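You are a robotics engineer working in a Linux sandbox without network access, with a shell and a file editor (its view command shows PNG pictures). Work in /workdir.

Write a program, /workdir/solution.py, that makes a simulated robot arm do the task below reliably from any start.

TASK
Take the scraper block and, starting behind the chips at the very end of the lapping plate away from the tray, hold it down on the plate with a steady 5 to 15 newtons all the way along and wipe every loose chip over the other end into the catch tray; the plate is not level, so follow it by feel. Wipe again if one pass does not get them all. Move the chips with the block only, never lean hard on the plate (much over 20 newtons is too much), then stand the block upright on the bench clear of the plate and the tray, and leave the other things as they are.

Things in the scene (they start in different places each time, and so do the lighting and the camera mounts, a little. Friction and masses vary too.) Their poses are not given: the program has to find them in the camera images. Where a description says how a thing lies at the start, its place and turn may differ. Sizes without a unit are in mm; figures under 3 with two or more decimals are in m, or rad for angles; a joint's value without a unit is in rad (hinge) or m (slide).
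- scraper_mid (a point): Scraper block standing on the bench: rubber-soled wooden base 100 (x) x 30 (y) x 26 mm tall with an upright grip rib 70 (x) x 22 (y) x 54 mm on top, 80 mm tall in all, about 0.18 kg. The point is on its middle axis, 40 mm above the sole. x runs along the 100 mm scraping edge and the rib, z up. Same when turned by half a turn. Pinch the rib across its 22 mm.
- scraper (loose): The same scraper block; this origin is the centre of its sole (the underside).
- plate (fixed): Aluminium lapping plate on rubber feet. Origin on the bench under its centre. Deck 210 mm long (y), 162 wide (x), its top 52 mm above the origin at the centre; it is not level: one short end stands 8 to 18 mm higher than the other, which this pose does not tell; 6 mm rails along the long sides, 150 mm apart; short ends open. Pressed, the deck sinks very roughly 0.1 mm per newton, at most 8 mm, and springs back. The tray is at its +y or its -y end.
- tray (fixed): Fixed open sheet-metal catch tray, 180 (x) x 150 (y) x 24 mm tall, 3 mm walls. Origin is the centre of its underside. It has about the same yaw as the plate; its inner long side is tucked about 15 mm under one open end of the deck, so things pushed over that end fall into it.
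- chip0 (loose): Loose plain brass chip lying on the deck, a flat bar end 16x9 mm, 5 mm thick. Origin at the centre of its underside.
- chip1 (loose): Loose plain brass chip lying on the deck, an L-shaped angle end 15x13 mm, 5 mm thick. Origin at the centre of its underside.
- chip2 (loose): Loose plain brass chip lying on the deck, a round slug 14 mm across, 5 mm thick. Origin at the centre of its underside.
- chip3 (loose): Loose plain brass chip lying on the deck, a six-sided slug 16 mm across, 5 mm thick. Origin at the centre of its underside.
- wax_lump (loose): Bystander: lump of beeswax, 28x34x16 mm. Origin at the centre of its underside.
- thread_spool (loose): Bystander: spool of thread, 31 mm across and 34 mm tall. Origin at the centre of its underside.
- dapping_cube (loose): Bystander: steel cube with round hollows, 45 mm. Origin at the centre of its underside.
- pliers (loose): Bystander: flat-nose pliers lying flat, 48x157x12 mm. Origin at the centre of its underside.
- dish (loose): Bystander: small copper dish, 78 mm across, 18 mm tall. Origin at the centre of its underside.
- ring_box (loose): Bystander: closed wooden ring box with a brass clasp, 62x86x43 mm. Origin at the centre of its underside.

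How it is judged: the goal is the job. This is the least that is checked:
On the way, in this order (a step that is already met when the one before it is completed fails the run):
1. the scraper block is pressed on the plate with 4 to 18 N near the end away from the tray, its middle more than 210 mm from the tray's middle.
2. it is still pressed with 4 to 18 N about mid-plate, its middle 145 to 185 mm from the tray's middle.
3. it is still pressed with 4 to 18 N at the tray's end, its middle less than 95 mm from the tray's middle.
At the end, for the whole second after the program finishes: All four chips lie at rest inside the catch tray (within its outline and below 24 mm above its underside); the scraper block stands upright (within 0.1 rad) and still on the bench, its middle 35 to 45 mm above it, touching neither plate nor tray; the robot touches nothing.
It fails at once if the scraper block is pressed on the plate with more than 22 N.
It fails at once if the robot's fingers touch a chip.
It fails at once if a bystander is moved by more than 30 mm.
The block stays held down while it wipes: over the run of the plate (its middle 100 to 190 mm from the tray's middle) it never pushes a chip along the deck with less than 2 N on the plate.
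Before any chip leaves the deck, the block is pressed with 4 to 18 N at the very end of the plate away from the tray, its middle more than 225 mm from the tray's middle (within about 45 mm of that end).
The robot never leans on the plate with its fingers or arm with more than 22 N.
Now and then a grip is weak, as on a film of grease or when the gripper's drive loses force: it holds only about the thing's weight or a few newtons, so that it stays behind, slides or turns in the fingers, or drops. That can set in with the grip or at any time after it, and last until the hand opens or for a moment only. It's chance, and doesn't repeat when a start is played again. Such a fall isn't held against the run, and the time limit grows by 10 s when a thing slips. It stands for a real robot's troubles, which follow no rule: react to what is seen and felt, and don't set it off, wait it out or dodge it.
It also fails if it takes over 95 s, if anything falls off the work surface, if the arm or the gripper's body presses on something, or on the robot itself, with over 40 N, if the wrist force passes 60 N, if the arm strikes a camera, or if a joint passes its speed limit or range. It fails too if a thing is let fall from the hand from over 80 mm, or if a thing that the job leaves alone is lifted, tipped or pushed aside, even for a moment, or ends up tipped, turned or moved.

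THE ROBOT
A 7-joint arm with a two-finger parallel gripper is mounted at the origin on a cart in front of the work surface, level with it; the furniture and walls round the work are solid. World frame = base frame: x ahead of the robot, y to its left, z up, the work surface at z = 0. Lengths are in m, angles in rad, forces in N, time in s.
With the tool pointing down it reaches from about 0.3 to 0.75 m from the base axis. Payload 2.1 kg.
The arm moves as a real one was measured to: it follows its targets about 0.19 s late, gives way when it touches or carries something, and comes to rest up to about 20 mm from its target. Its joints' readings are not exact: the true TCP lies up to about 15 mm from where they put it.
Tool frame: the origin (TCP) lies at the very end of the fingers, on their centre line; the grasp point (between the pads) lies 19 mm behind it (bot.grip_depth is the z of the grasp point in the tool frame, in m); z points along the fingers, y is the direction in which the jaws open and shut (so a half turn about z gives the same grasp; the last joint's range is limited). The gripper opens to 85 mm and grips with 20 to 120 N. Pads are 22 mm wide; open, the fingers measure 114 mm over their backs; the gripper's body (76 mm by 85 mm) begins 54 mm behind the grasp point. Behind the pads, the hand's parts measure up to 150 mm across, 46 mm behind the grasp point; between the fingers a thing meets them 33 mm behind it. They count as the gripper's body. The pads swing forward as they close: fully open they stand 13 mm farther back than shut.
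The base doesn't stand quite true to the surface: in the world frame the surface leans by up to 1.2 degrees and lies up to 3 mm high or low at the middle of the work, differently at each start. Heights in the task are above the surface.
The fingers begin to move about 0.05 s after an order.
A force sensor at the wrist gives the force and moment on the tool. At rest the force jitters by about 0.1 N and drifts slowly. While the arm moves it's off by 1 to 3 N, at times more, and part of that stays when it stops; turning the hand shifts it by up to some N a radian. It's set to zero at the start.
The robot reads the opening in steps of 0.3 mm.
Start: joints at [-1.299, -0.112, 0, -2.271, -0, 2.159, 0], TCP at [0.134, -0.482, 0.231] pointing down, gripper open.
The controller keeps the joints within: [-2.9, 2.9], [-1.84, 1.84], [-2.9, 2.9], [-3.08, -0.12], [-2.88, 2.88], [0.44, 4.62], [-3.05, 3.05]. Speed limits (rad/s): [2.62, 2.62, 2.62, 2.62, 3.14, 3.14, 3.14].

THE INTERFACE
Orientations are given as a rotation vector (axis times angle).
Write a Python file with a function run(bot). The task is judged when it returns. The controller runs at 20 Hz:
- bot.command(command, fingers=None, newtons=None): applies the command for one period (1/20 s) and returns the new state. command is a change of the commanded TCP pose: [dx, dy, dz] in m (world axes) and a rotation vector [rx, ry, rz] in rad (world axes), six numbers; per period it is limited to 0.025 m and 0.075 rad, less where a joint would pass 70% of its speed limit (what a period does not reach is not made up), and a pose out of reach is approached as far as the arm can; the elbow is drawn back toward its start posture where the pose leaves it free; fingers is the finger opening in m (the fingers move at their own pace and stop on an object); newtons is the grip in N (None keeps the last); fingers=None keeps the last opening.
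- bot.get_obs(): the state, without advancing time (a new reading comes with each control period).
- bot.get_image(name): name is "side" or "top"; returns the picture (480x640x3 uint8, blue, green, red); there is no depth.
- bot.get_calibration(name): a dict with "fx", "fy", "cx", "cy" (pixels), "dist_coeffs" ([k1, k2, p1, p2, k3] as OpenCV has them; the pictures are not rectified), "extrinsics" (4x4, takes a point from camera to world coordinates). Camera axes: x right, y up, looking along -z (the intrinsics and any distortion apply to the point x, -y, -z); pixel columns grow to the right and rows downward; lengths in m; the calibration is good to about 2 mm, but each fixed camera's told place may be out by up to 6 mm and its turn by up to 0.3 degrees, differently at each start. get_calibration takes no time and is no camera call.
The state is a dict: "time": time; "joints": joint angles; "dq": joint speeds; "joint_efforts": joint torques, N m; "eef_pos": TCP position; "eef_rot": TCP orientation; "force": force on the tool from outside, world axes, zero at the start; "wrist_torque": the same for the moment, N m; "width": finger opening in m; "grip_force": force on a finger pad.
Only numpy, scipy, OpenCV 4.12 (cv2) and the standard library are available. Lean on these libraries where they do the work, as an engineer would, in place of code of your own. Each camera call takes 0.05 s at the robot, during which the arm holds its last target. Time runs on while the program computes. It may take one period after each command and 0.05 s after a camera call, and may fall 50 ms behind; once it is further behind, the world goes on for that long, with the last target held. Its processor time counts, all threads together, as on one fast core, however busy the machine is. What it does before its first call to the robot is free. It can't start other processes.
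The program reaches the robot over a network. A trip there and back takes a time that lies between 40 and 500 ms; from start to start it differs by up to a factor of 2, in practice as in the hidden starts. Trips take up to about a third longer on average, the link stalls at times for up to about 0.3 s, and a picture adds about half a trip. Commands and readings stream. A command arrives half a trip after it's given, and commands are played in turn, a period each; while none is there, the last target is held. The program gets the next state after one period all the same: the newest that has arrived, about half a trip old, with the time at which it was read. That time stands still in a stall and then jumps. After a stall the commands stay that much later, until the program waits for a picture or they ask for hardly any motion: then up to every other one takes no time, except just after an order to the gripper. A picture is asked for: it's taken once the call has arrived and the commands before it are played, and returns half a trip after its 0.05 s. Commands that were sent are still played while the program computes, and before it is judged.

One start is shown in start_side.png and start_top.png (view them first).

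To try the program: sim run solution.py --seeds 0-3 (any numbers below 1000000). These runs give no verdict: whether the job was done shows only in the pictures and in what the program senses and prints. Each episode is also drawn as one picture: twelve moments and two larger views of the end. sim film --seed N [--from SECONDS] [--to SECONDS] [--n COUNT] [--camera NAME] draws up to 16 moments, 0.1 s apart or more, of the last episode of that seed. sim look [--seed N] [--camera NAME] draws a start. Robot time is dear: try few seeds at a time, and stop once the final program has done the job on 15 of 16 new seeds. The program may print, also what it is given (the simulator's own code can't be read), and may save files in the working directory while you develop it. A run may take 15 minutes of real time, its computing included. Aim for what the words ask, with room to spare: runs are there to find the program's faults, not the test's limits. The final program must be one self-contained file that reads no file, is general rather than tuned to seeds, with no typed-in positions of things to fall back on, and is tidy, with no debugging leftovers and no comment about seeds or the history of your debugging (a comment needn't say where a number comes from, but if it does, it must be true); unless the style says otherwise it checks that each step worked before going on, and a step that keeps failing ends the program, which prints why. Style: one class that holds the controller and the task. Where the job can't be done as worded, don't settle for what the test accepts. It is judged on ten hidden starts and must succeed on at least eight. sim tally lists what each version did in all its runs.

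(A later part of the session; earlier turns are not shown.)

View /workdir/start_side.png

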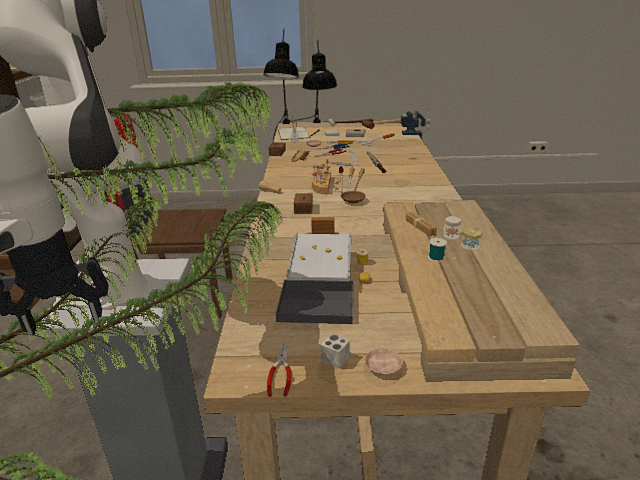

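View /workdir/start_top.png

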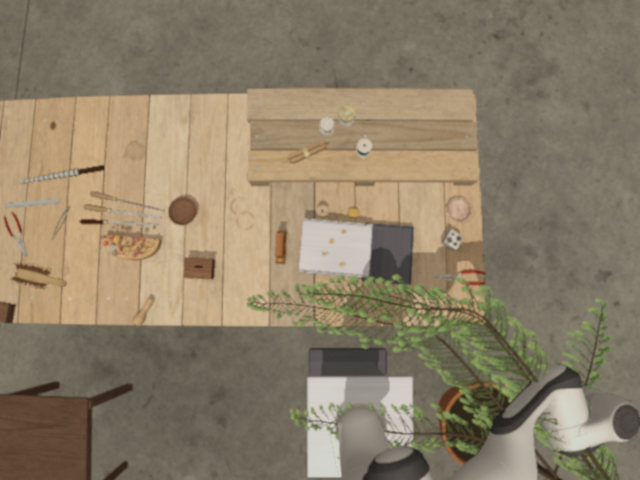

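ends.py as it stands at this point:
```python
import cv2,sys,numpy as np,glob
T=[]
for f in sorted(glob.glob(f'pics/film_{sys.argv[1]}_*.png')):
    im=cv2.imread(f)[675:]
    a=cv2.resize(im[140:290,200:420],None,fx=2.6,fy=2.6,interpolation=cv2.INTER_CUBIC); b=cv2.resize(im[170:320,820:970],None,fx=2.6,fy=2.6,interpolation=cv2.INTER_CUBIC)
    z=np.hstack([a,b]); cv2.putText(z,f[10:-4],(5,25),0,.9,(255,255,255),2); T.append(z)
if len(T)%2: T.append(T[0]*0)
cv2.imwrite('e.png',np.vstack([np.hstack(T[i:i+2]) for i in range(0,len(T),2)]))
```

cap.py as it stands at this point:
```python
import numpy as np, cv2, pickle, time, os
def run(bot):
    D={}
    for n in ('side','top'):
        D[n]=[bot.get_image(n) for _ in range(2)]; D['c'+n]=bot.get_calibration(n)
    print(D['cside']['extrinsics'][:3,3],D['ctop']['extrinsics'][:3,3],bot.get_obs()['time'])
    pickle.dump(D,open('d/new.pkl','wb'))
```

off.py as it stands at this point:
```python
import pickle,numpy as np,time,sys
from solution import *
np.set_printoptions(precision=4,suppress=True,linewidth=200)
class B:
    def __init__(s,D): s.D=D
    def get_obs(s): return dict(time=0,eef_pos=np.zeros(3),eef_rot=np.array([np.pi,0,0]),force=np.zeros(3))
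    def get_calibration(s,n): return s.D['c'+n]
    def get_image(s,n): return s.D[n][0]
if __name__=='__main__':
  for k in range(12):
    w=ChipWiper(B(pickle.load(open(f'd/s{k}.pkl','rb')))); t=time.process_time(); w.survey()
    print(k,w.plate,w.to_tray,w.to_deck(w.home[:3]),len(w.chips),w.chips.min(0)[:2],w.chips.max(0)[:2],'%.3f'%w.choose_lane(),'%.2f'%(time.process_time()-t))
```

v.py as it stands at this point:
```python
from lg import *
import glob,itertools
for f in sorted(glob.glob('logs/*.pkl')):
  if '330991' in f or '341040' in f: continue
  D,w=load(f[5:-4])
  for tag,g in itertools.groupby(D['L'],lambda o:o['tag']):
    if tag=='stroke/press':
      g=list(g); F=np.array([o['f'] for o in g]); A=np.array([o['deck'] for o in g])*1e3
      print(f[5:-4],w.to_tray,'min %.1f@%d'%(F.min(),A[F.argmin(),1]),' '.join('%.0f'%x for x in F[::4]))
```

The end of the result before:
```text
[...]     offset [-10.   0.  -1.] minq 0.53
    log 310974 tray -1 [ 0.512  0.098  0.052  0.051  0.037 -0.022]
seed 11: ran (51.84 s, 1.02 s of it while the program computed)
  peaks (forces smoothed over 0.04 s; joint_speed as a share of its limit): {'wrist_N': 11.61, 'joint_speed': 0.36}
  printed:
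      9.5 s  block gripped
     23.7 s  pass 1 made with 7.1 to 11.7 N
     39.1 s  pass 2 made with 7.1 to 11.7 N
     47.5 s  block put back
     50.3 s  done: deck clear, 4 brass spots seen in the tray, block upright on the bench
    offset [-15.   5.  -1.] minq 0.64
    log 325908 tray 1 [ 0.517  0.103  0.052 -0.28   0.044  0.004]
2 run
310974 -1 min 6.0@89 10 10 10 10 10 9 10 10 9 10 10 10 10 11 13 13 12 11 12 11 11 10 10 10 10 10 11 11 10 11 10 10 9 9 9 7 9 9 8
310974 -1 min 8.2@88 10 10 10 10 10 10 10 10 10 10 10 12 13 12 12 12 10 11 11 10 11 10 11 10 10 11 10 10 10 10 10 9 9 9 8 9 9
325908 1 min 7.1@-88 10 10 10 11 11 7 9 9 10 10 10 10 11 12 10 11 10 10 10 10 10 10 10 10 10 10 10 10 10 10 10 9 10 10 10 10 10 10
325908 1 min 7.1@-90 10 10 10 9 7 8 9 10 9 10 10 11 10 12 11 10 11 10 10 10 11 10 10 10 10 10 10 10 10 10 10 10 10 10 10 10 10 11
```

```bash
cd /workdir; md5sum solution.py; sim run solution.py --seeds 200-203 | tee r1.txt; n=$(grep -o 'film_[0-9]*' r1.txt | head -1 | cut -d_ -f2); python3 ends.py $n
```

View /workdir/e.png

```text
c9eb7141cd0750788256df2469579bc4  solution.py
seed 200: ran (57.72 s, 0.86 s of it while the program computed)
  peaks (forces smoothed over 0.04 s; joint_speed as a share of its limit): {'wrist_N': 12.49, 'joint_speed': 0.36}
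  printed:
     10.3 s  block gripped
     25.6 s  pass 1 made with 8.7 to 12.8 N
     42.6 s  pass 2 made with 7.9 to 13.3 N
     52.6 s  block put back
     56.3 s  done: deck clear, 2 brass spots seen in the tray, block upright on the bench
seed 201: ran (59.06 s, 1.46 s of it while the program computed)
  peaks (forces smoothed over 0.04 s; joint_speed as a share of its limit): {'wrist_N': 9.85, 'joint_speed': 0.31}
  printed:
     11.7 s  block gripped
     26.2 s  pass 1 made with 9.1 to 11.5 N
     43.3 s  pass 2 made with 8.9 to 11.4 N
     53.8 s  block put back
     57.5 s  done: deck clear, 17 brass spots seen in the tray, block upright on the bench
seed 202: ran (57.7 s, 0.93 s of it while the program computed)
  peaks (forces smoothed over 0.04 s; joint_speed as a share of its limit): {'wrist_N': 12.78, 'joint_speed': 0.34}
  printed:
     10.6 s  block gripped
     25.9 s  pass 1 made with 7.8 to 13.0 N
     43.2 s  pass 2 made with 7.8 to 13.0 N
     52.1 s  block put back
     56.2 s  done: deck clear, 4 brass spots seen in the tray, block upright on the bench
seed 203: ran (32.19 s, 0.68 s of it while the program computed)
  peaks (forces smoothed over 0.04 s; joint_speed as a share of its limit): {'wrist_N': 9.41, 'joint_speed': 0.33}
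  printed:
     10.8 s  block gripped
     18.0 s  the block came down off its mark
     24.0 s  the block came down off its mark
     29.4 s  the block came down off its mark
     30.8 s  stopped: the block cannot be set down behind the chips
seed 200 drawn, picture: /workdir/pics/film_37_200.png
seed 201 drawn, picture: /workdir/pics/film_37_201.png
seed 202 drawn, picture: /workdir/pics/film_37_202.png
seed 203 drawn, picture: /workdir/pics/film_37_203.png
4 run
```

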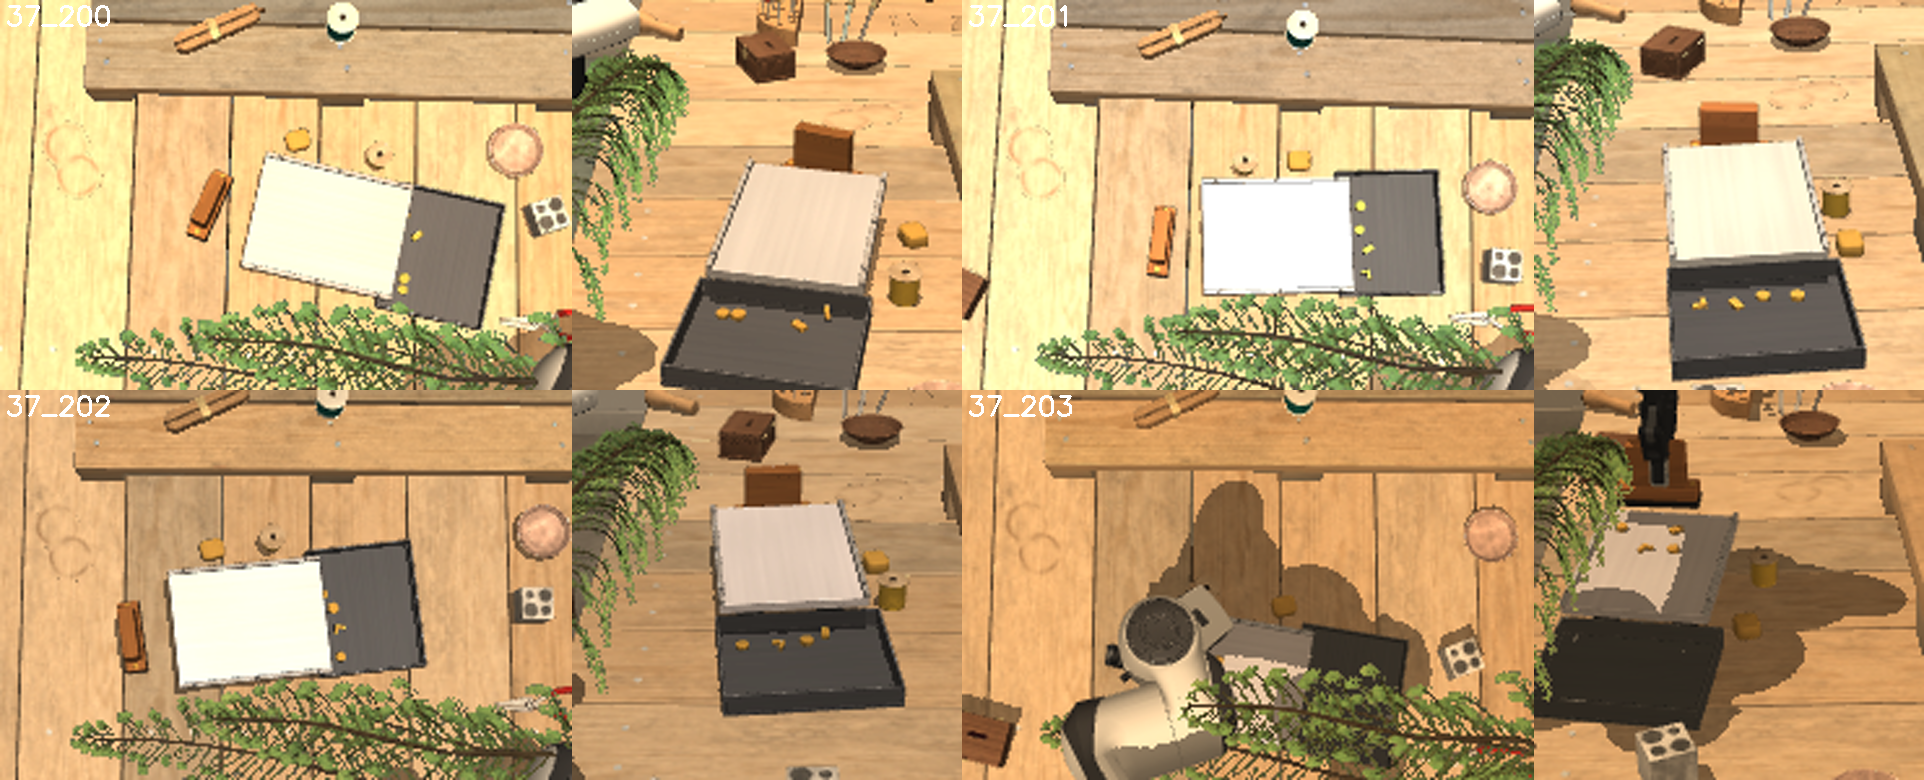

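```bash
cd /workdir; cat > cap.py <<'E'
import pickle
def run(bot):
    D={}
    for n in ('side','top'):
        D[n]=[bot.get_image(n)]; D['c'+n]=bot.get_calibration(n)
    pickle.dump(D,open('d/new.pkl','wb'))
E
for s in 203 $(seq 300 339); do sim run cap.py --seeds $s >/dev/null; mv d/new.pkl d/s$s.pkl; done
cat > off2.py <<'E'
from off import *
import glob
T={}
for f in sorted(glob.glob('d/s*.pkl'),key=lambda f:int(f[3:-4])):
    D=pickle.load(open(f,'rb')); w=ChipWiper(B(D)); Q=[]
    of=w.fit
    def fit(*a,**k):
        r=of(*a,**k); Q.append(round(float(r[1]),2)); return r
    w.fit=fit
    try: w.survey()
    except Failed as e: print(f,'FAILED',e,Q); continue
    print(f[3:-4],np.round(w.plate,3),w.to_tray,np.round(w.to_deck(w.home[:3])*1e3),len(w.chips),np.round(w.chips.min(0)[:2]*1e3),np.round(w.chips.max(0)[:2]*1e3),Q)
    row=[]
    for n in CAMERAS:
        c=w.project(n,(w.plate[:3]*3+w.home[:3])/4)[0].astype(int)-[65,50]
        z=cv2.resize(D[n][0][c[1]:c[1]+100,c[0]:c[0]+130],None,fx=3.6,fy=3.6,interpolation=cv2.INTER_NEAREST)
        for pose,M in ((w.plate,PLATE),(w.home,BLOCK)):
            for uv in (w.project(n,w.place(pose,w.outline(n,M,pose)[0]))-c+.5)*3.6: cv2.circle(z,tuple(uv.astype(int)),1,(255,0,255),-1)
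        for uv in (w.project(n,w.from_deck(w.chips[::2]))-c+.5)*3.6: cv2.circle(z,tuple(uv.astype(int)),0,(255,0,0),-1)
        cv2.putText(z,f[3:-4],(5,25),0,.9,(255,255,255),2); row.append(z)
    T[w.plate[0]]=np.hstack(row)
T=[T[k] for k in sorted(T)[:10]]
cv2.imwrite('z.png',np.vstack([np.hstack(T[i:i+2]) for i in range(0,10,2)]))
E
OMP_NUM_THREADS=1 python3 off2.py
```

View /workdir/z.png

```text
0 [ 0.552  0.073  0.052 -0.293  0.087 -0.002] 1 [   5. -165.  -40.] 141 [-51. -28.] [41. 58.] [0.45, 0.66, 0.66, 0.45, 0.74]
1 [0.534 0.099 0.052 0.266 0.058 0.008] -1 [  -1. -164.  -60.] 170 [-55. -76.] [55. 24.] [0.46, 0.66, 0.66, 0.47, 0.78]
2 [ 0.531  0.086  0.052 -0.246  0.085 -0.013] -1 [   1. -160.  -63.] 169 [-55. -30.] [51. 28.] [0.4, 0.63, 0.63, 0.4, 0.76]
3 [ 0.52   0.075  0.052  0.06   0.038 -0.009] 1 [  -6. -166.  -46.] 163 [-48. -20.] [54. 42.] [0.41, 0.58, 0.58, 0.41, 0.73]
4 [ 0.529  0.095  0.052 -0.257  0.065 -0.005] 1 [   2. -164.  -41.] 146 [-47. -32.] [57. 42.] [0.41, 0.69, 0.69, 0.41, 0.71]
5 [ 0.566  0.126  0.052 -0.133  0.06  -0.009] 1 [   6. -165.  -46.] 184 [-49. -38.] [48. 36.] [0.48, 0.66, 0.66, 0.48, 0.67]
6 [ 0.54   0.094  0.052 -0.068  0.083  0.003] -1 [   2. -163.  -66.] 138 [-54. -36.] [48. 10.] [0.43, 0.65, 0.65, 0.43, 0.72]
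7 [ 0.545  0.139  0.052 -0.161  0.066 -0.017] -1 [   3. -160.  -60.] 152 [-51. -45.] [52. 30.] [0.45, 0.59, 0.59, 0.45, 0.72]
8 [0.532 0.146 0.052 0.171 0.076 0.007] 1 [  -0. -168.  -39.] 143 [-50. -20.] [53. 22.] [0.49, 0.7, 0.7, 0.49, 0.7]
9 [0.586 0.164 0.052 0.161 0.068 0.017] -1 [   4. -164.  -64.] 151 [-47. -64.] [55.  2.] [0.47, 0.57, 0.57, 0.47, 0.75]
10 [ 0.562  0.08   0.052 -0.214  0.073  0.008] 1 [   6. -164.  -41.] 128 [-49.   4.] [49. 42.] [0.47, 0.66, 0.66, 0.47, 0.73]
11 [ 0.517  0.103  0.052 -0.28   0.045  0.004] 1 [   0. -167.  -44.] 152 [-61.  -2.] [47. 30.] [0.47, 0.56, 0.56, 0.47, 0.64]
203 [ 0.452  0.094  0.052 -0.152  0.039 -0.01 ] -1 [   5. -163.  -59.] 194 [-73. -98.] [ 21. -12.] [0.38, 0.57, 0.57, 0.38, 0.76]
300 [ 0.505 -0.002  0.052 -0.148  0.077 -0.015] 1 [   0. -167.  -40.] 168 [-57. -31.] [35. 48.] [0.38, 0.56, 0.56, 0.39, 0.71]
301 [0.534 0.068 0.052 0.249 0.077 0.032] 1 [   4. -167.  -40.] 135 [-25. -28.] [49. 24.] [0.49, 0.58, 0.58, 0.49, 0.73]
302 [ 0.557  0.118  0.052  0.04   0.046 -0.007] -1 [  -2. -164.  -60.] 157 [-52. -20.] [56. 36.] [0.44, 0.62, 0.62, 0.44, 0.74]
303 [ 0.516 -0.001  0.052 -0.14   0.072 -0.009] 1 [  -2. -167.  -40.] 126 [-47. -25.] [50. 12.] [0.39, 0.73, 0.73, 0.39, 0.71]
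304 [0.486 0.158 0.052 0.091 0.057 0.008] -1 [   7. -160.  -59.] 151 [-52. -24.] [50. 18.] [0.37, 0.61, 0.61, 0.37, 0.69]
305 [ 0.597  0.158  0.052  0.026  0.064 -0.002] 1 [   4. -165.  -46.] 162 [-58. -32.] [50. 24.] [0.42, 0.69, 0.69, 0.43, 0.71]
306 [0.547 0.143 0.052 0.218 0.105 0.004] 1 [   1. -169.  -38.] 122 [-55. -28.] [55. 26.] [0.47, 0.65, 0.65, 0.47, 0.73]
307 [ 0.563  0.065  0.052  0.243  0.079 -0.002] 1 [  -6. -166.  -42.] 170 [-47. -30.] [61. 72.] [0.55, 0.51, 0.51, 0.55, 0.69]
308 [ 0.546  0.107  0.052  0.001  0.045 -0.016] -1 [  -7. -164.  -61.] 139 [-50. -38.] [ 52. -16.] [0.46, 0.61, 0.61, 0.46, 0.73]
309 [0.541 0.047 0.052 0.068 0.065 0.005] -1 [   1. -163.  -61.] 158 [-58. -26.] [55. 34.] [0.44, 0.75, 0.75, 0.44, 0.76]
310 [0.549 0.032 0.052 0.109 0.042 0.008] 1 [  -6. -166.  -42.] 145 [-54. -38.] [55. -4.] [0.5, 0.57, 0.57, 0.5, 0.77]
311 [ 0.511  0.168  0.052  0.122  0.043 -0.008] 1 [  -5. -165.  -42.] 183 [-54. -20.] [49. 34.] [0.4, 0.58, 0.58, 0.4, 0.71]
312 [ 0.543  0.089  0.052 -0.287  0.044 -0.   ] -1 [  -4. -160.  -63.] 168 [-53.  -6.] [49. 32.] [0.42, 0.63, 0.63, 0.42, 0.78]
313 [ 0.581  0.001  0.052 -0.054  0.066 -0.024] 1 [  -1. -165.  -43.] 150 [-50.  -7.] [56. 44.] [0.45, 0.62, 0.62, 0.45, 0.75]
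314 [ 0.528  0.158  0.052  0.041  0.044 -0.015] 1 [   0. -166.  -46.] 168 [-42. -20.] [54. 48.] [0.42, 0.59, 0.59, 0.42, 0.75]
315 [0.565 0.245 0.052 0.135 0.087 0.024] -1 [   2. -161.  -68.] 126 [-43. -58.] [43. -6.] [0.39, 0.64, 0.64, 0.39, 0.64]
316 [ 0.567  0.161  0.052  0.014  0.038 -0.01 ] 1 [   3. -163.  -46.] 173 [-38. -10.] [58. 73.] [0.39, 0.56, 0.56, 0.39, 0.75]
317 [0.578 0.156 0.052 0.183 0.032 0.027] 1 [   4. -165.  -46.] 149 [-55. -12.] [37. 58.] [0.45, 0.57, 0.57, 0.45, 0.64]
318 [ 0.567  0.051  0.052 -0.238  0.057 -0.032] -1 [ -10. -209.  -84.] 161 [-53. -22.] [53. 26.] [0.45, 0.65, 0.65, 0.47, 0.36]
319 [ 0.569  0.03   0.052 -0.133  0.06   0.007] -1 [  -3. -163.  -62.] 131 [-59. -16.] [52. 38.] [0.45, 0.75, 0.75, 0.45, 0.76]
320 [0.581 0.121 0.052 0.084 0.059 0.009] 1 [   4. -166.  -44.] 139 [-46.   4.] [53. 64.] [0.48, 0.71, 0.71, 0.48, 0.73]
321 [ 0.581  0.146  0.052  0.129  0.07  -0.003] -1 [   3. -162.  -63.] 134 [-47. -62.] [53.  4.] [0.47, 0.68, 0.68, 0.47, 0.76]
322 [ 0.529  0.096  0.052 -0.149  0.043 -0.01 ] -1 [  -6. -161.  -63.] 131 [-53. -14.] [60. 36.] [0.37, 0.68, 0.68, 0.37, 0.76]
323 [0.534 0.116 0.052 0.147 0.032 0.022] 1 [  -1. -165.  -45.] 137 [-58. -36.] [55. 20.] [0.47, 0.67, 0.67, 0.47, 0.72]
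324 [ 0.567 -0.003  0.052 -0.116  0.078 -0.01 ] 1 [   5. -166.  -43.] 143 [-54. -36.] [52. 10.] [0.47, 0.73, 0.73, 0.47, 0.7]
325 [ 0.534  0.089  0.052  0.084  0.042 -0.014] -1 [  -5. -163.  -59.] 160 [-50. -42.] [57. 38.] [0.43, 0.61, 0.61, 0.45, 0.75]
326 [ 0.535  0.182  0.052  0.254  0.067 -0.008] -1 [  -1. -162.  -60.] 147 [-59. -26.] [51. 28.] [0.43, 0.73, 0.73, 0.44, 0.71]
327 [ 0.542  0.072  0.052 -0.214  0.066  0.004] -1 [  -5. -164.  -65.] 136 [-51. -42.] [49. 36.] [0.5, 0.58, 0.59, 0.49, 0.79]
328 [0.537 0.122 0.052 0.103 0.087 0.01 ] 1 [   0. -167.  -41.] 122 [-50. -42.] [53. 34.] [0.47, 0.72, 0.72, 0.47, 0.71]
329 [0.513 0.193 0.052 0.29  0.048 0.013] -1 [   4. -166.  -62.] 150 [-75. -91.] [55. 34.] [0.43, 0.64, 0.64, 0.43, 0.64]
330 [ 0.52   0.171  0.052 -0.129  0.078  0.001] 1 [  -3. -167.  -41.] 147 [-49. -12.] [52. 52.] [0.45, 0.7, 0.7, 0.45, 0.7]
331 [ 0.566  0.152  0.052 -0.121  0.093 -0.008] -1 [  -2. -162.  -65.] 167 [-49. -16.] [56. 24.] [0.49, 0.61, 0.61, 0.49, 0.75]
332 [0.564 0.089 0.052 0.092 0.042 0.015] 1 [   4. -164.  -45.] 134 [-24. -26.] [61. 54.] [0.46, 0.68, 0.68, 0.47, 0.7]
333 [0.575 0.195 0.052 0.179 0.094 0.007] -1 [  -0. -163.  -64.] 172 [-53. -42.] [57. 32.] [0.4, 0.7, 0.7, 0.4, 0.69]
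334 [ 0.54   0.098  0.052 -0.105  0.043 -0.02 ] -1 [  -3. -164.  -61.] 177 [-47. -42.] [56. 16.] [0.44, 0.6, 0.6, 0.44, 0.68]
335 [ 0.531  0.091  0.052 -0.072  0.073 -0.008] -1 [  -3. -161.  -66.] 162 [-47. -36.] [48. 30.] [0.39, 0.58, 0.58, 0.39, 0.74]
336 [ 0.56   0.088  0.052 -0.267  0.052 -0.016] -1 [  -1. -164.  -61.] 105 [-51. -26.] [51. 30.] [0.4, 0.61, 0.61, 0.41, 0.74]
337 [0.52  0.058 0.052 0.258 0.044 0.019] -1 [   4. -166.  -64.] 171 [-59. -22.] [43. 34.] [0.41, 0.65, 0.65, 0.41, 0.68]
338 [0.536 0.174 0.052 0.061 0.085 0.01 ] 1 [   3. -167.  -40.] 139 [-54. -22.] [57. 34.] [0.41, 0.68, 0.68, 0.42, 0.71]
339 [0.541 0.259 0.052 0.209 0.027 0.017] -1 [  -0. -162.  -60.] 126 [-55. -29.] [51. 24.] [0.38, 0.64, 0.64, 0.38, 0.67]
```

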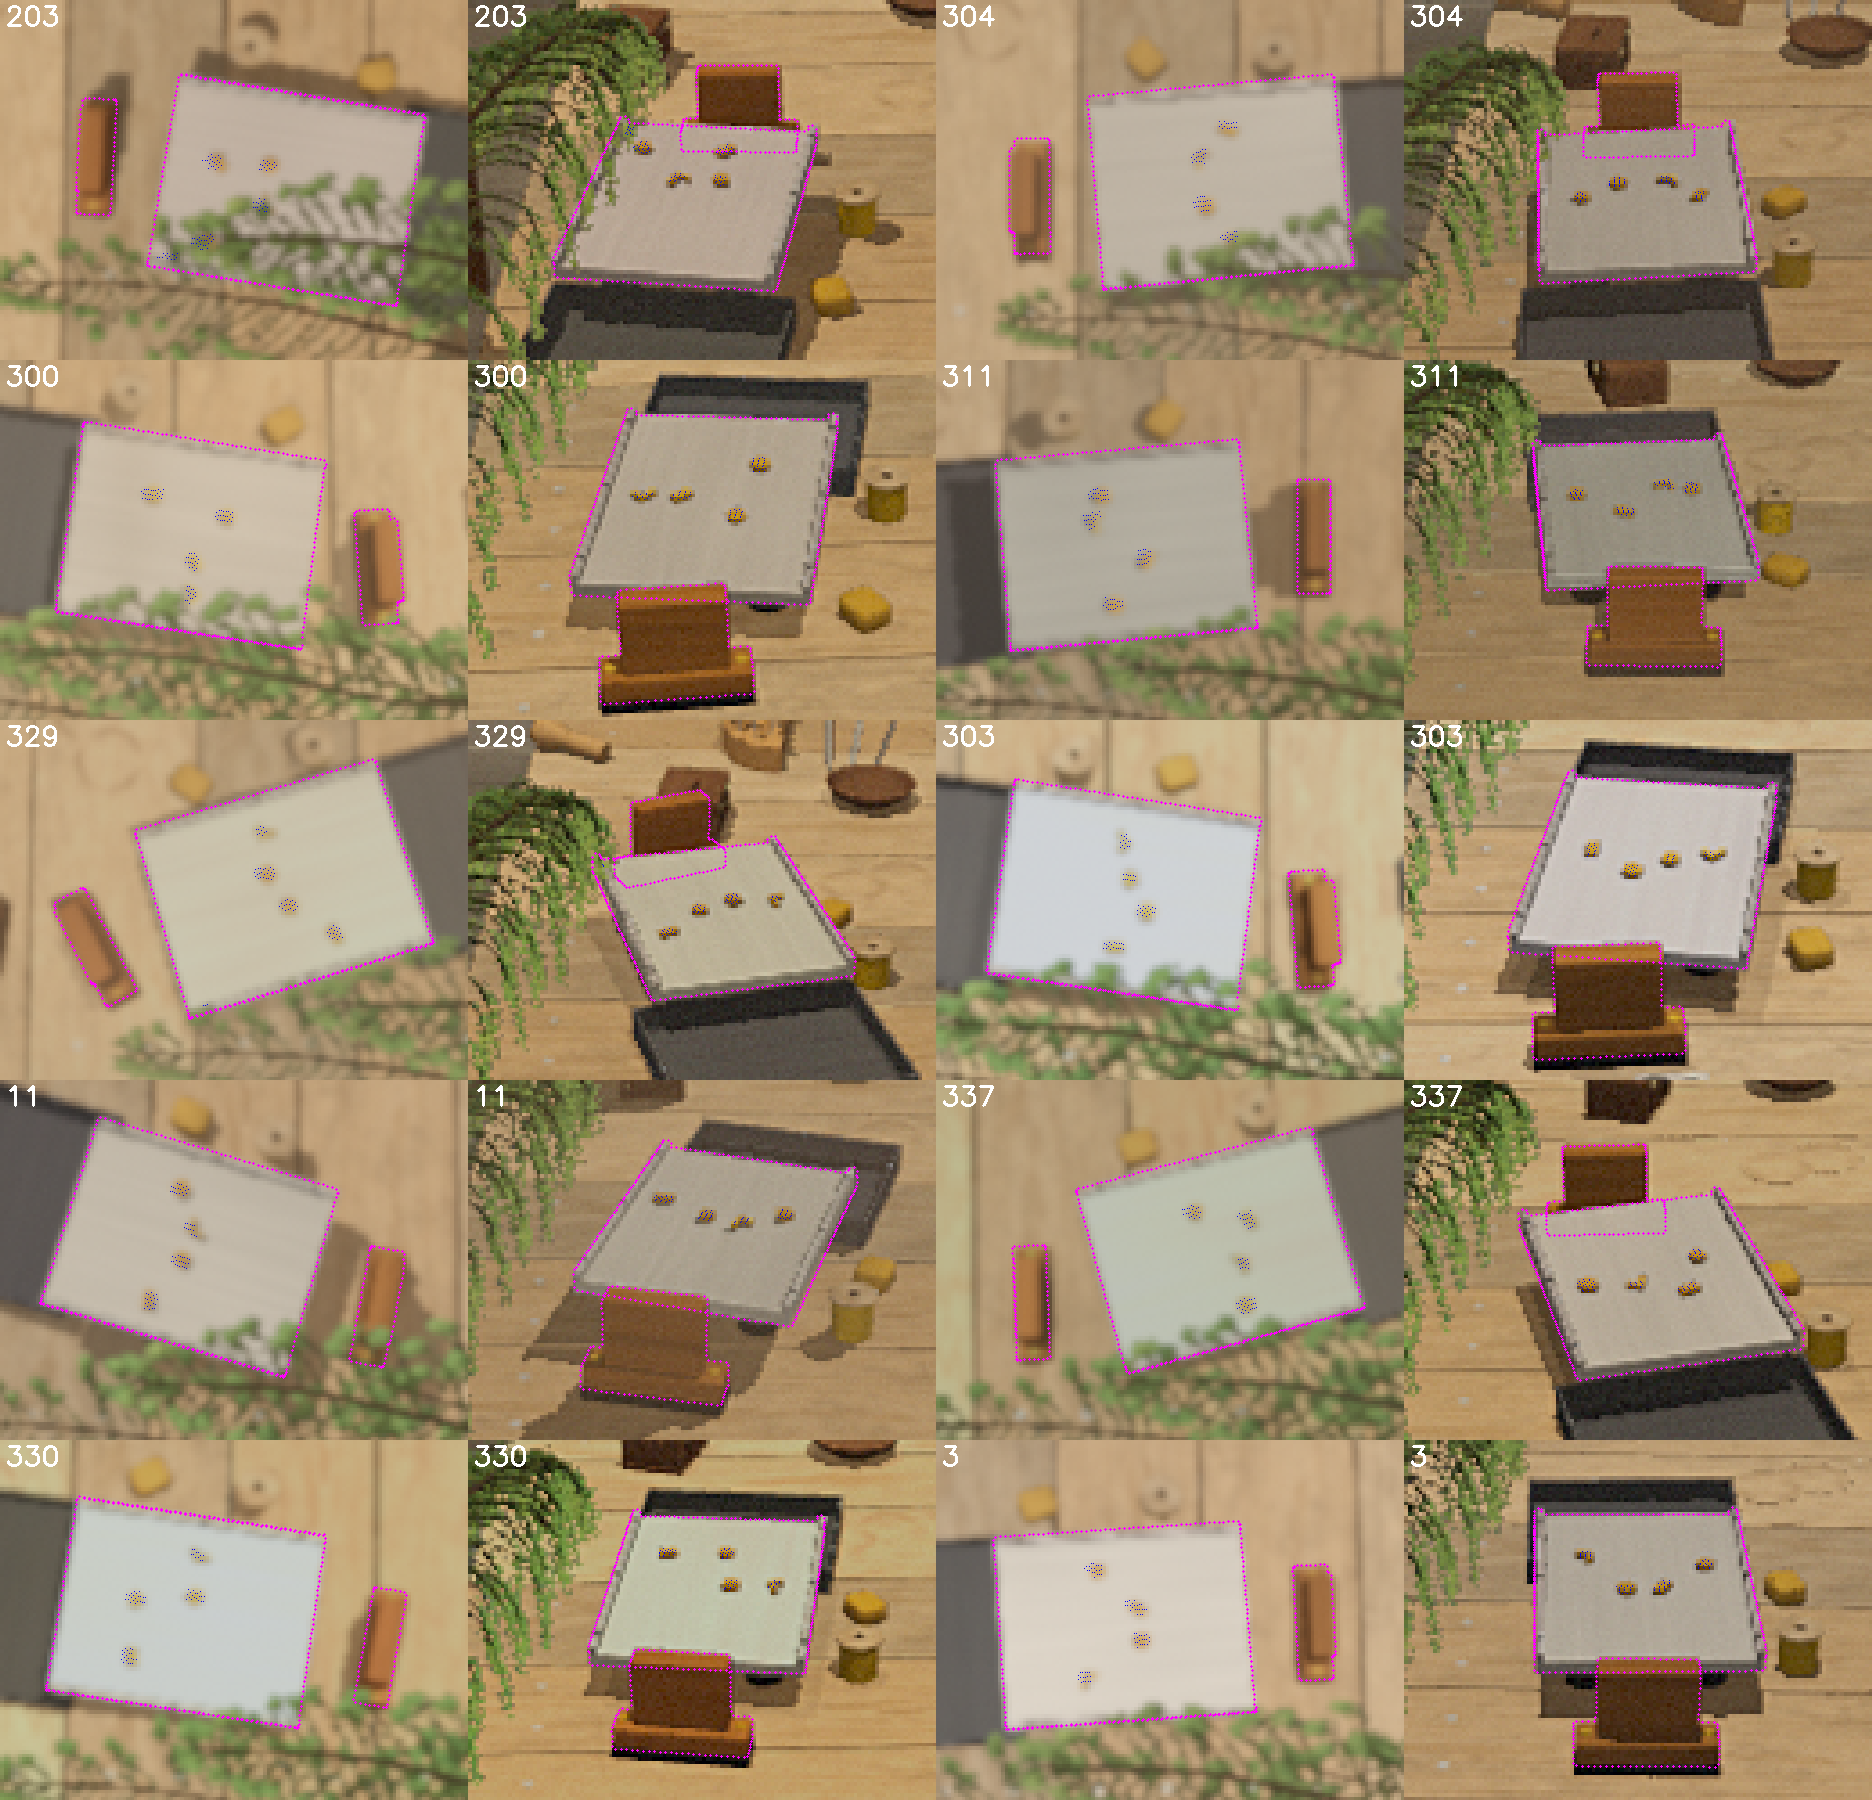

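```bash
cd /workdir; cat > v.py <<'E'
from off import *
import glob
R=[]
for k in (318,336):
    D=pickle.load(open(f'd/s{k}.pkl','rb')); w=ChipWiper(B(D)); w.survey(); row=[]
    im={n:D[n][0].astype(np.float32) for n in CAMERAS}; r={n:w.redness(n,im[n]) for n in CAMERAS}
    print(list(w.upright_guesses(r)),w.home)
    for n in CAMERAS:
        c=w.project(n,(w.plate[:3]+w.home[:3])/2)[0].astype(int)-[65,50]
        for a in (D[n][0],cv2.cvtColor((r[n]*1275).astype(np.uint8),8)):
            z=cv2.resize(a[c[1]:c[1]+100,c[0]:c[0]+130],None,fx=3.6,fy=3.6,interpolation=cv2.INTER_NEAREST)
            for uv in (w.project(n,w.place(w.home,w.outline(n,BLOCK,w.home)[0]))-c+.5)*3.6: cv2.circle(z,tuple(uv.astype(int)),1,(255,0,255),-1)
            for uv in (w.project(n,w.from_deck(w.chips[::2]))-c+.5)*3.6: cv2.circle(z,tuple(uv.astype(int)),0,(255,0,0),-1)
            row.append(z)
    R.append(np.hstack(row))
cv2.imwrite('z.png',np.vstack(R))
for f in sorted(glob.glob('d/s*.pkl')):
    D=pickle.load(open(f,'rb')); w=ChipWiper(B(D)); w.survey(); im=D['side'][0].astype(np.float32)
    pl=np.log(w.rectify('side',im,w.grid((-.074,.075),(-.102,.103),0,.002),w.from_deck)+8)
    y=np.minimum(pl[...,2],(pl[...,2]+pl[...,1])/2)-pl[...,0]; rg=pl[...,2]-pl[...,1]
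    be=w.bench_level('side',w.yellowness(im))
    lab,k=ndimage.label(cv2.morphologyEx((y>be+.2).astype(np.uint8),cv2.MORPH_OPEN,np.ones((3,3))))
    print(f,'%.2f %.2f'%(be,np.median(y)),[('%.2f'%(np.median(rg[lab==j])-np.median(rg)),'%.2f'%np.median(y[lab==j]),int((lab==j).sum())) for j in range(1,k+1)])
E
OMP_NUM_THREADS=1 python3 v.py | tr -d "'"
```

View /workdir/z.png

```text
[array([ 0.612 ,  0.25  ,  0.    , -0.3927,  0.    ,  0.    ])] [ 0.61    0.2602 -0.0203 -0.0676 -0.0024  0.0005]
[array([ 0.604 ,  0.25  ,  0.    , -0.1963,  0.    ,  0.    ])] [ 0.6042  0.2488  0.     -0.1475 -0.0028  0.0014]
d/s0.pkl 0.38 0.12 [(0.36, 0.88, 71), (0.19, 1.25, 41), (0.20, 1.37, 35), (0.20, 1.02, 24), (0.18, 1.12, 52)]
d/s1.pkl 0.45 0.18 [(0.28, 1.31, 38), (0.28, 1.29, 53), (0.28, 1.13, 33), (0.29, 1.30, 40)]
d/s10.pkl 0.46 0.18 [(0.29, 0.71, 10), (0.19, 1.09, 28), (0.19, 0.97, 31), (0.18, 0.91, 41), (0.15, 0.94, 30)]
d/s11.pkl 0.40 0.14 [(0.19, 0.96, 33), (0.18, 0.86, 26), (0.19, 0.91, 44), (0.20, 1.01, 42)]
d/s2.pkl 0.37 0.10 [(0.20, 1.18, 44), (0.20, 1.17, 45), (0.21, 1.14, 52), (0.23, 1.08, 37)]
d/s203.pkl 0.46 0.15 [(-0.16, 0.73, 24), (0.19, 1.12, 46), (0.20, 1.20, 45), (0.20, 1.31, 42), (0.20, 1.16, 38)]
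d/s3.pkl 0.39 0.11 [(0.23, 1.34, 43), (0.22, 1.19, 42), (0.23, 1.27, 39), (0.22, 1.01, 30)]
d/s300.pkl 0.43 0.16 [(0.34, 0.87, 6), (0.19, 1.41, 41), (0.17, 1.24, 30), (0.16, 1.25, 41), (0.18, 1.32, 48)]
d/s301.pkl 0.44 0.15 [(0.38, 1.03, 42), (0.23, 1.16, 45), (0.23, 1.07, 25), (0.23, 1.23, 49), (0.22, 1.27, 39)]
d/s302.pkl 0.40 0.10 [(0.22, 1.09, 37), (0.25, 1.47, 37), (0.26, 1.46, 47), (0.24, 1.30, 38)]
d/s303.pkl 0.34 0.05 [(0.34, 0.81, 19), (0.20, 1.32, 43), (0.20, 1.39, 37), (0.18, 1.06, 34), (0.18, 1.16, 30)]
d/s304.pkl 0.42 0.15 [(0.20, 1.08, 51), (0.18, 0.90, 35), (0.20, 1.15, 40), (0.20, 1.13, 35)]
d/s305.pkl 0.37 0.05 [(0.38, 0.87, 30), (0.20, 1.34, 37), (0.21, 1.01, 26), (0.23, 1.14, 48), (0.23, 1.30, 37)]
d/s306.pkl 0.46 0.16 [(0.35, 0.82, 24), (0.24, 1.15, 44), (0.24, 1.15, 33), (0.21, 0.92, 18), (0.24, 1.11, 37)]
d/s307.pkl 0.44 0.19 [(0.18, 1.03, 33), (0.18, 1.04, 37), (0.17, 0.94, 41), (0.18, 1.03, 47)]
d/s308.pkl 0.45 0.14 [(0.17, 1.43, 50), (0.20, 1.37, 41), (0.13, 1.34, 35), (0.17, 1.24, 20)]
d/s309.pkl 0.46 0.14 [(0.16, 1.33, 31), (0.19, 1.30, 40), (0.22, 1.59, 47), (0.20, 1.24, 32)]
d/s310.pkl 0.42 0.14 [(0.19, 1.07, 36), (0.19, 1.05, 47), (0.20, 1.07, 35), (0.19, 1.00, 25)]
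d/s311.pkl 0.42 0.13 [(0.36, 0.85, 107), (0.19, 0.94, 41), (0.20, 1.08, 52), (0.19, 0.99, 42), (0.18, 0.86, 37)]
d/s312.pkl 0.35 0.07 [(0.22, 1.20, 52), (0.22, 1.18, 45), (0.22, 1.14, 32), (0.24, 1.31, 39)]
d/s313.pkl 0.37 0.10 [(0.23, 1.40, 36), (0.20, 1.20, 28), (0.22, 1.37, 47), (0.21, 1.21, 43)]
d/s314.pkl 0.41 0.10 [(0.34, 0.76, 6), (0.20, 1.05, 27), (0.21, 1.29, 47), (0.19, 1.19, 44), (0.18, 1.11, 36)]
d/s315.pkl 0.42 0.07 [(0.36, 1.31, 42), (0.34, 1.27, 31), (0.31, 1.27, 35), (0.30, 0.89, 27)]
d/s316.pkl 0.45 0.17 [(0.38, 0.94, 89), (0.18, 1.19, 43), (0.20, 1.43, 38), (0.20, 1.22, 53), (0.15, 1.14, 39)]
d/s317.pkl 0.44 0.14 [(0.37, 0.87, 8), (0.19, 1.33, 32), (0.25, 1.19, 27), (0.19, 1.32, 48), (0.18, 1.09, 42)]
d/s318.pkl 0.27 0.00 [(0.15, 0.94, 36), (0.17, 0.92, 34), (0.15, 0.95, 45), (0.16, 0.98, 25)]
d/s319.pkl 0.35 0.06 [(0.25, 1.28, 38), (0.28, 1.49, 45), (0.29, 1.60, 37), (0.27, 1.31, 26)]
d/s320.pkl 0.45 0.15 [(0.38, 0.78, 14), (0.22, 1.03, 47), (0.15, 1.00, 21), (0.24, 1.11, 32), (0.20, 1.13, 35)]
d/s321.pkl 0.43 0.14 [(0.27, 1.14, 37), (0.24, 1.30, 40), (0.27, 1.38, 42), (0.30, 1.32, 18)]
d/s322.pkl 0.44 0.10 [(0.35, 1.79, 42), (0.32, 1.27, 39), (0.28, 1.44, 26), (0.32, 1.34, 39)]
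d/s323.pkl 0.42 0.12 [(0.21, 0.90, 36), (0.22, 1.06, 28), (0.21, 0.98, 45), (0.16, 0.93, 12)]
d/s324.pkl 0.37 0.03 [(0.22, 1.26, 39), (0.23, 1.38, 28), (0.26, 1.53, 48), (0.24, 1.45, 39)]
d/s325.pkl 0.37 0.14 [(0.20, 0.97, 48), (0.20, 0.90, 27), (0.19, 0.98, 41), (0.17, 1.01, 39)]
d/s326.pkl 0.43 0.11 [(0.21, 1.36, 43), (0.19, 1.10, 23), (0.21, 1.61, 33), (0.19, 1.34, 39)]
d/s327.pkl 0.32 0.07 [(0.25, 1.09, 43), (0.24, 1.04, 25), (0.24, 1.22, 35), (0.25, 1.10, 41)]
d/s328.pkl 0.47 0.14 [(0.42, 1.05, 119), (0.26, 1.34, 41), (0.27, 1.41, 40), (0.23, 1.04, 20), (0.27, 1.37, 42)]
d/s329.pkl 0.45 0.18 [(0.25, 1.32, 44), (0.20, 1.17, 26), (0.23, 1.26, 42), (0.23, 1.20, 40)]
d/s330.pkl 0.48 0.13 [(0.47, 1.03, 63), (0.30, 1.77, 46), (0.24, 1.04, 22), (0.30, 1.11, 40), (0.28, 1.33, 37)]
d/s331.pkl 0.35 0.07 [(0.16, 0.83, 29), (0.19, 1.15, 49), (0.18, 1.07, 42), (0.18, 0.90, 43)]
d/s332.pkl 0.37 0.09 [(0.25, 1.21, 43), (0.27, 1.40, 46), (0.24, 0.99, 20), (0.26, 1.02, 40)]
d/s333.pkl 0.44 0.16 [(0.21, 0.96, 36), (0.22, 1.06, 53), (0.22, 1.06, 40), (0.19, 0.98, 32)]
d/s334.pkl 0.36 0.13 [(0.15, 1.07, 44), (0.14, 0.99, 39), (0.13, 0.91, 42), (0.16, 1.25, 55)]
d/s335.pkl 0.35 0.10 [(0.17, 0.91, 27), (0.18, 1.02, 43), (0.18, 0.89, 29), (0.18, 1.08, 41)]
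d/s336.pkl 0.34 0.12 [(0.18, 0.68, 12), (0.19, 0.77, 23), (0.20, 0.86, 32), (0.20, 0.79, 41)]
d/s337.pkl 0.42 0.14 [(0.23, 1.34, 39), (0.24, 1.37, 49), (0.22, 1.23, 18), (0.23, 1.25, 45)]
d/s338.pkl 0.39 0.09 [(0.38, 1.02, 128), (0.26, 1.02, 24), (0.23, 1.13, 47), (0.26, 1.18, 31), (0.28, 1.61, 35)]
d/s339.pkl 0.39 0.06 [(0.18, 1.15, 31), (0.17, 0.82, 12), (0.22, 1.20, 46), (0.21, 1.23, 41)]
d/s4.pkl 0.40 0.07 [(0.38, 0.70, 6), (0.25, 0.98, 49), (0.25, 1.09, 38), (0.22, 1.01, 26), (0.25, 1.06, 36)]
d/s5.pkl 0.42 0.12 [(0.39, 0.80, 6), (0.18, 1.10, 40), (0.19, 1.03, 26), (0.16, 1.26, 51), (0.16, 1.32, 40)]
d/s6.pkl 0.33 0.07 [(0.22, 1.05, 37), (0.21, 1.04, 21), (0.23, 1.18, 35), (0.24, 1.28, 47)]
d/s7.pkl 0.34 0.09 [(0.13, 1.02, 49), (0.13, 0.95, 41), (0.13, 0.89, 31), (0.12, 0.82, 30)]
d/s8.pkl 0.43 0.08 [(0.42, 0.91, 50), (0.27, 1.07, 33), (0.28, 1.08, 28), (0.28, 0.92, 21), (0.30, 1.05, 41)]
d/s9.pkl 0.36 0.13 [(0.16, 0.84, 39), (0.17, 0.97, 40), (0.16, 0.95, 30), (0.18, 1.03, 46)]
```

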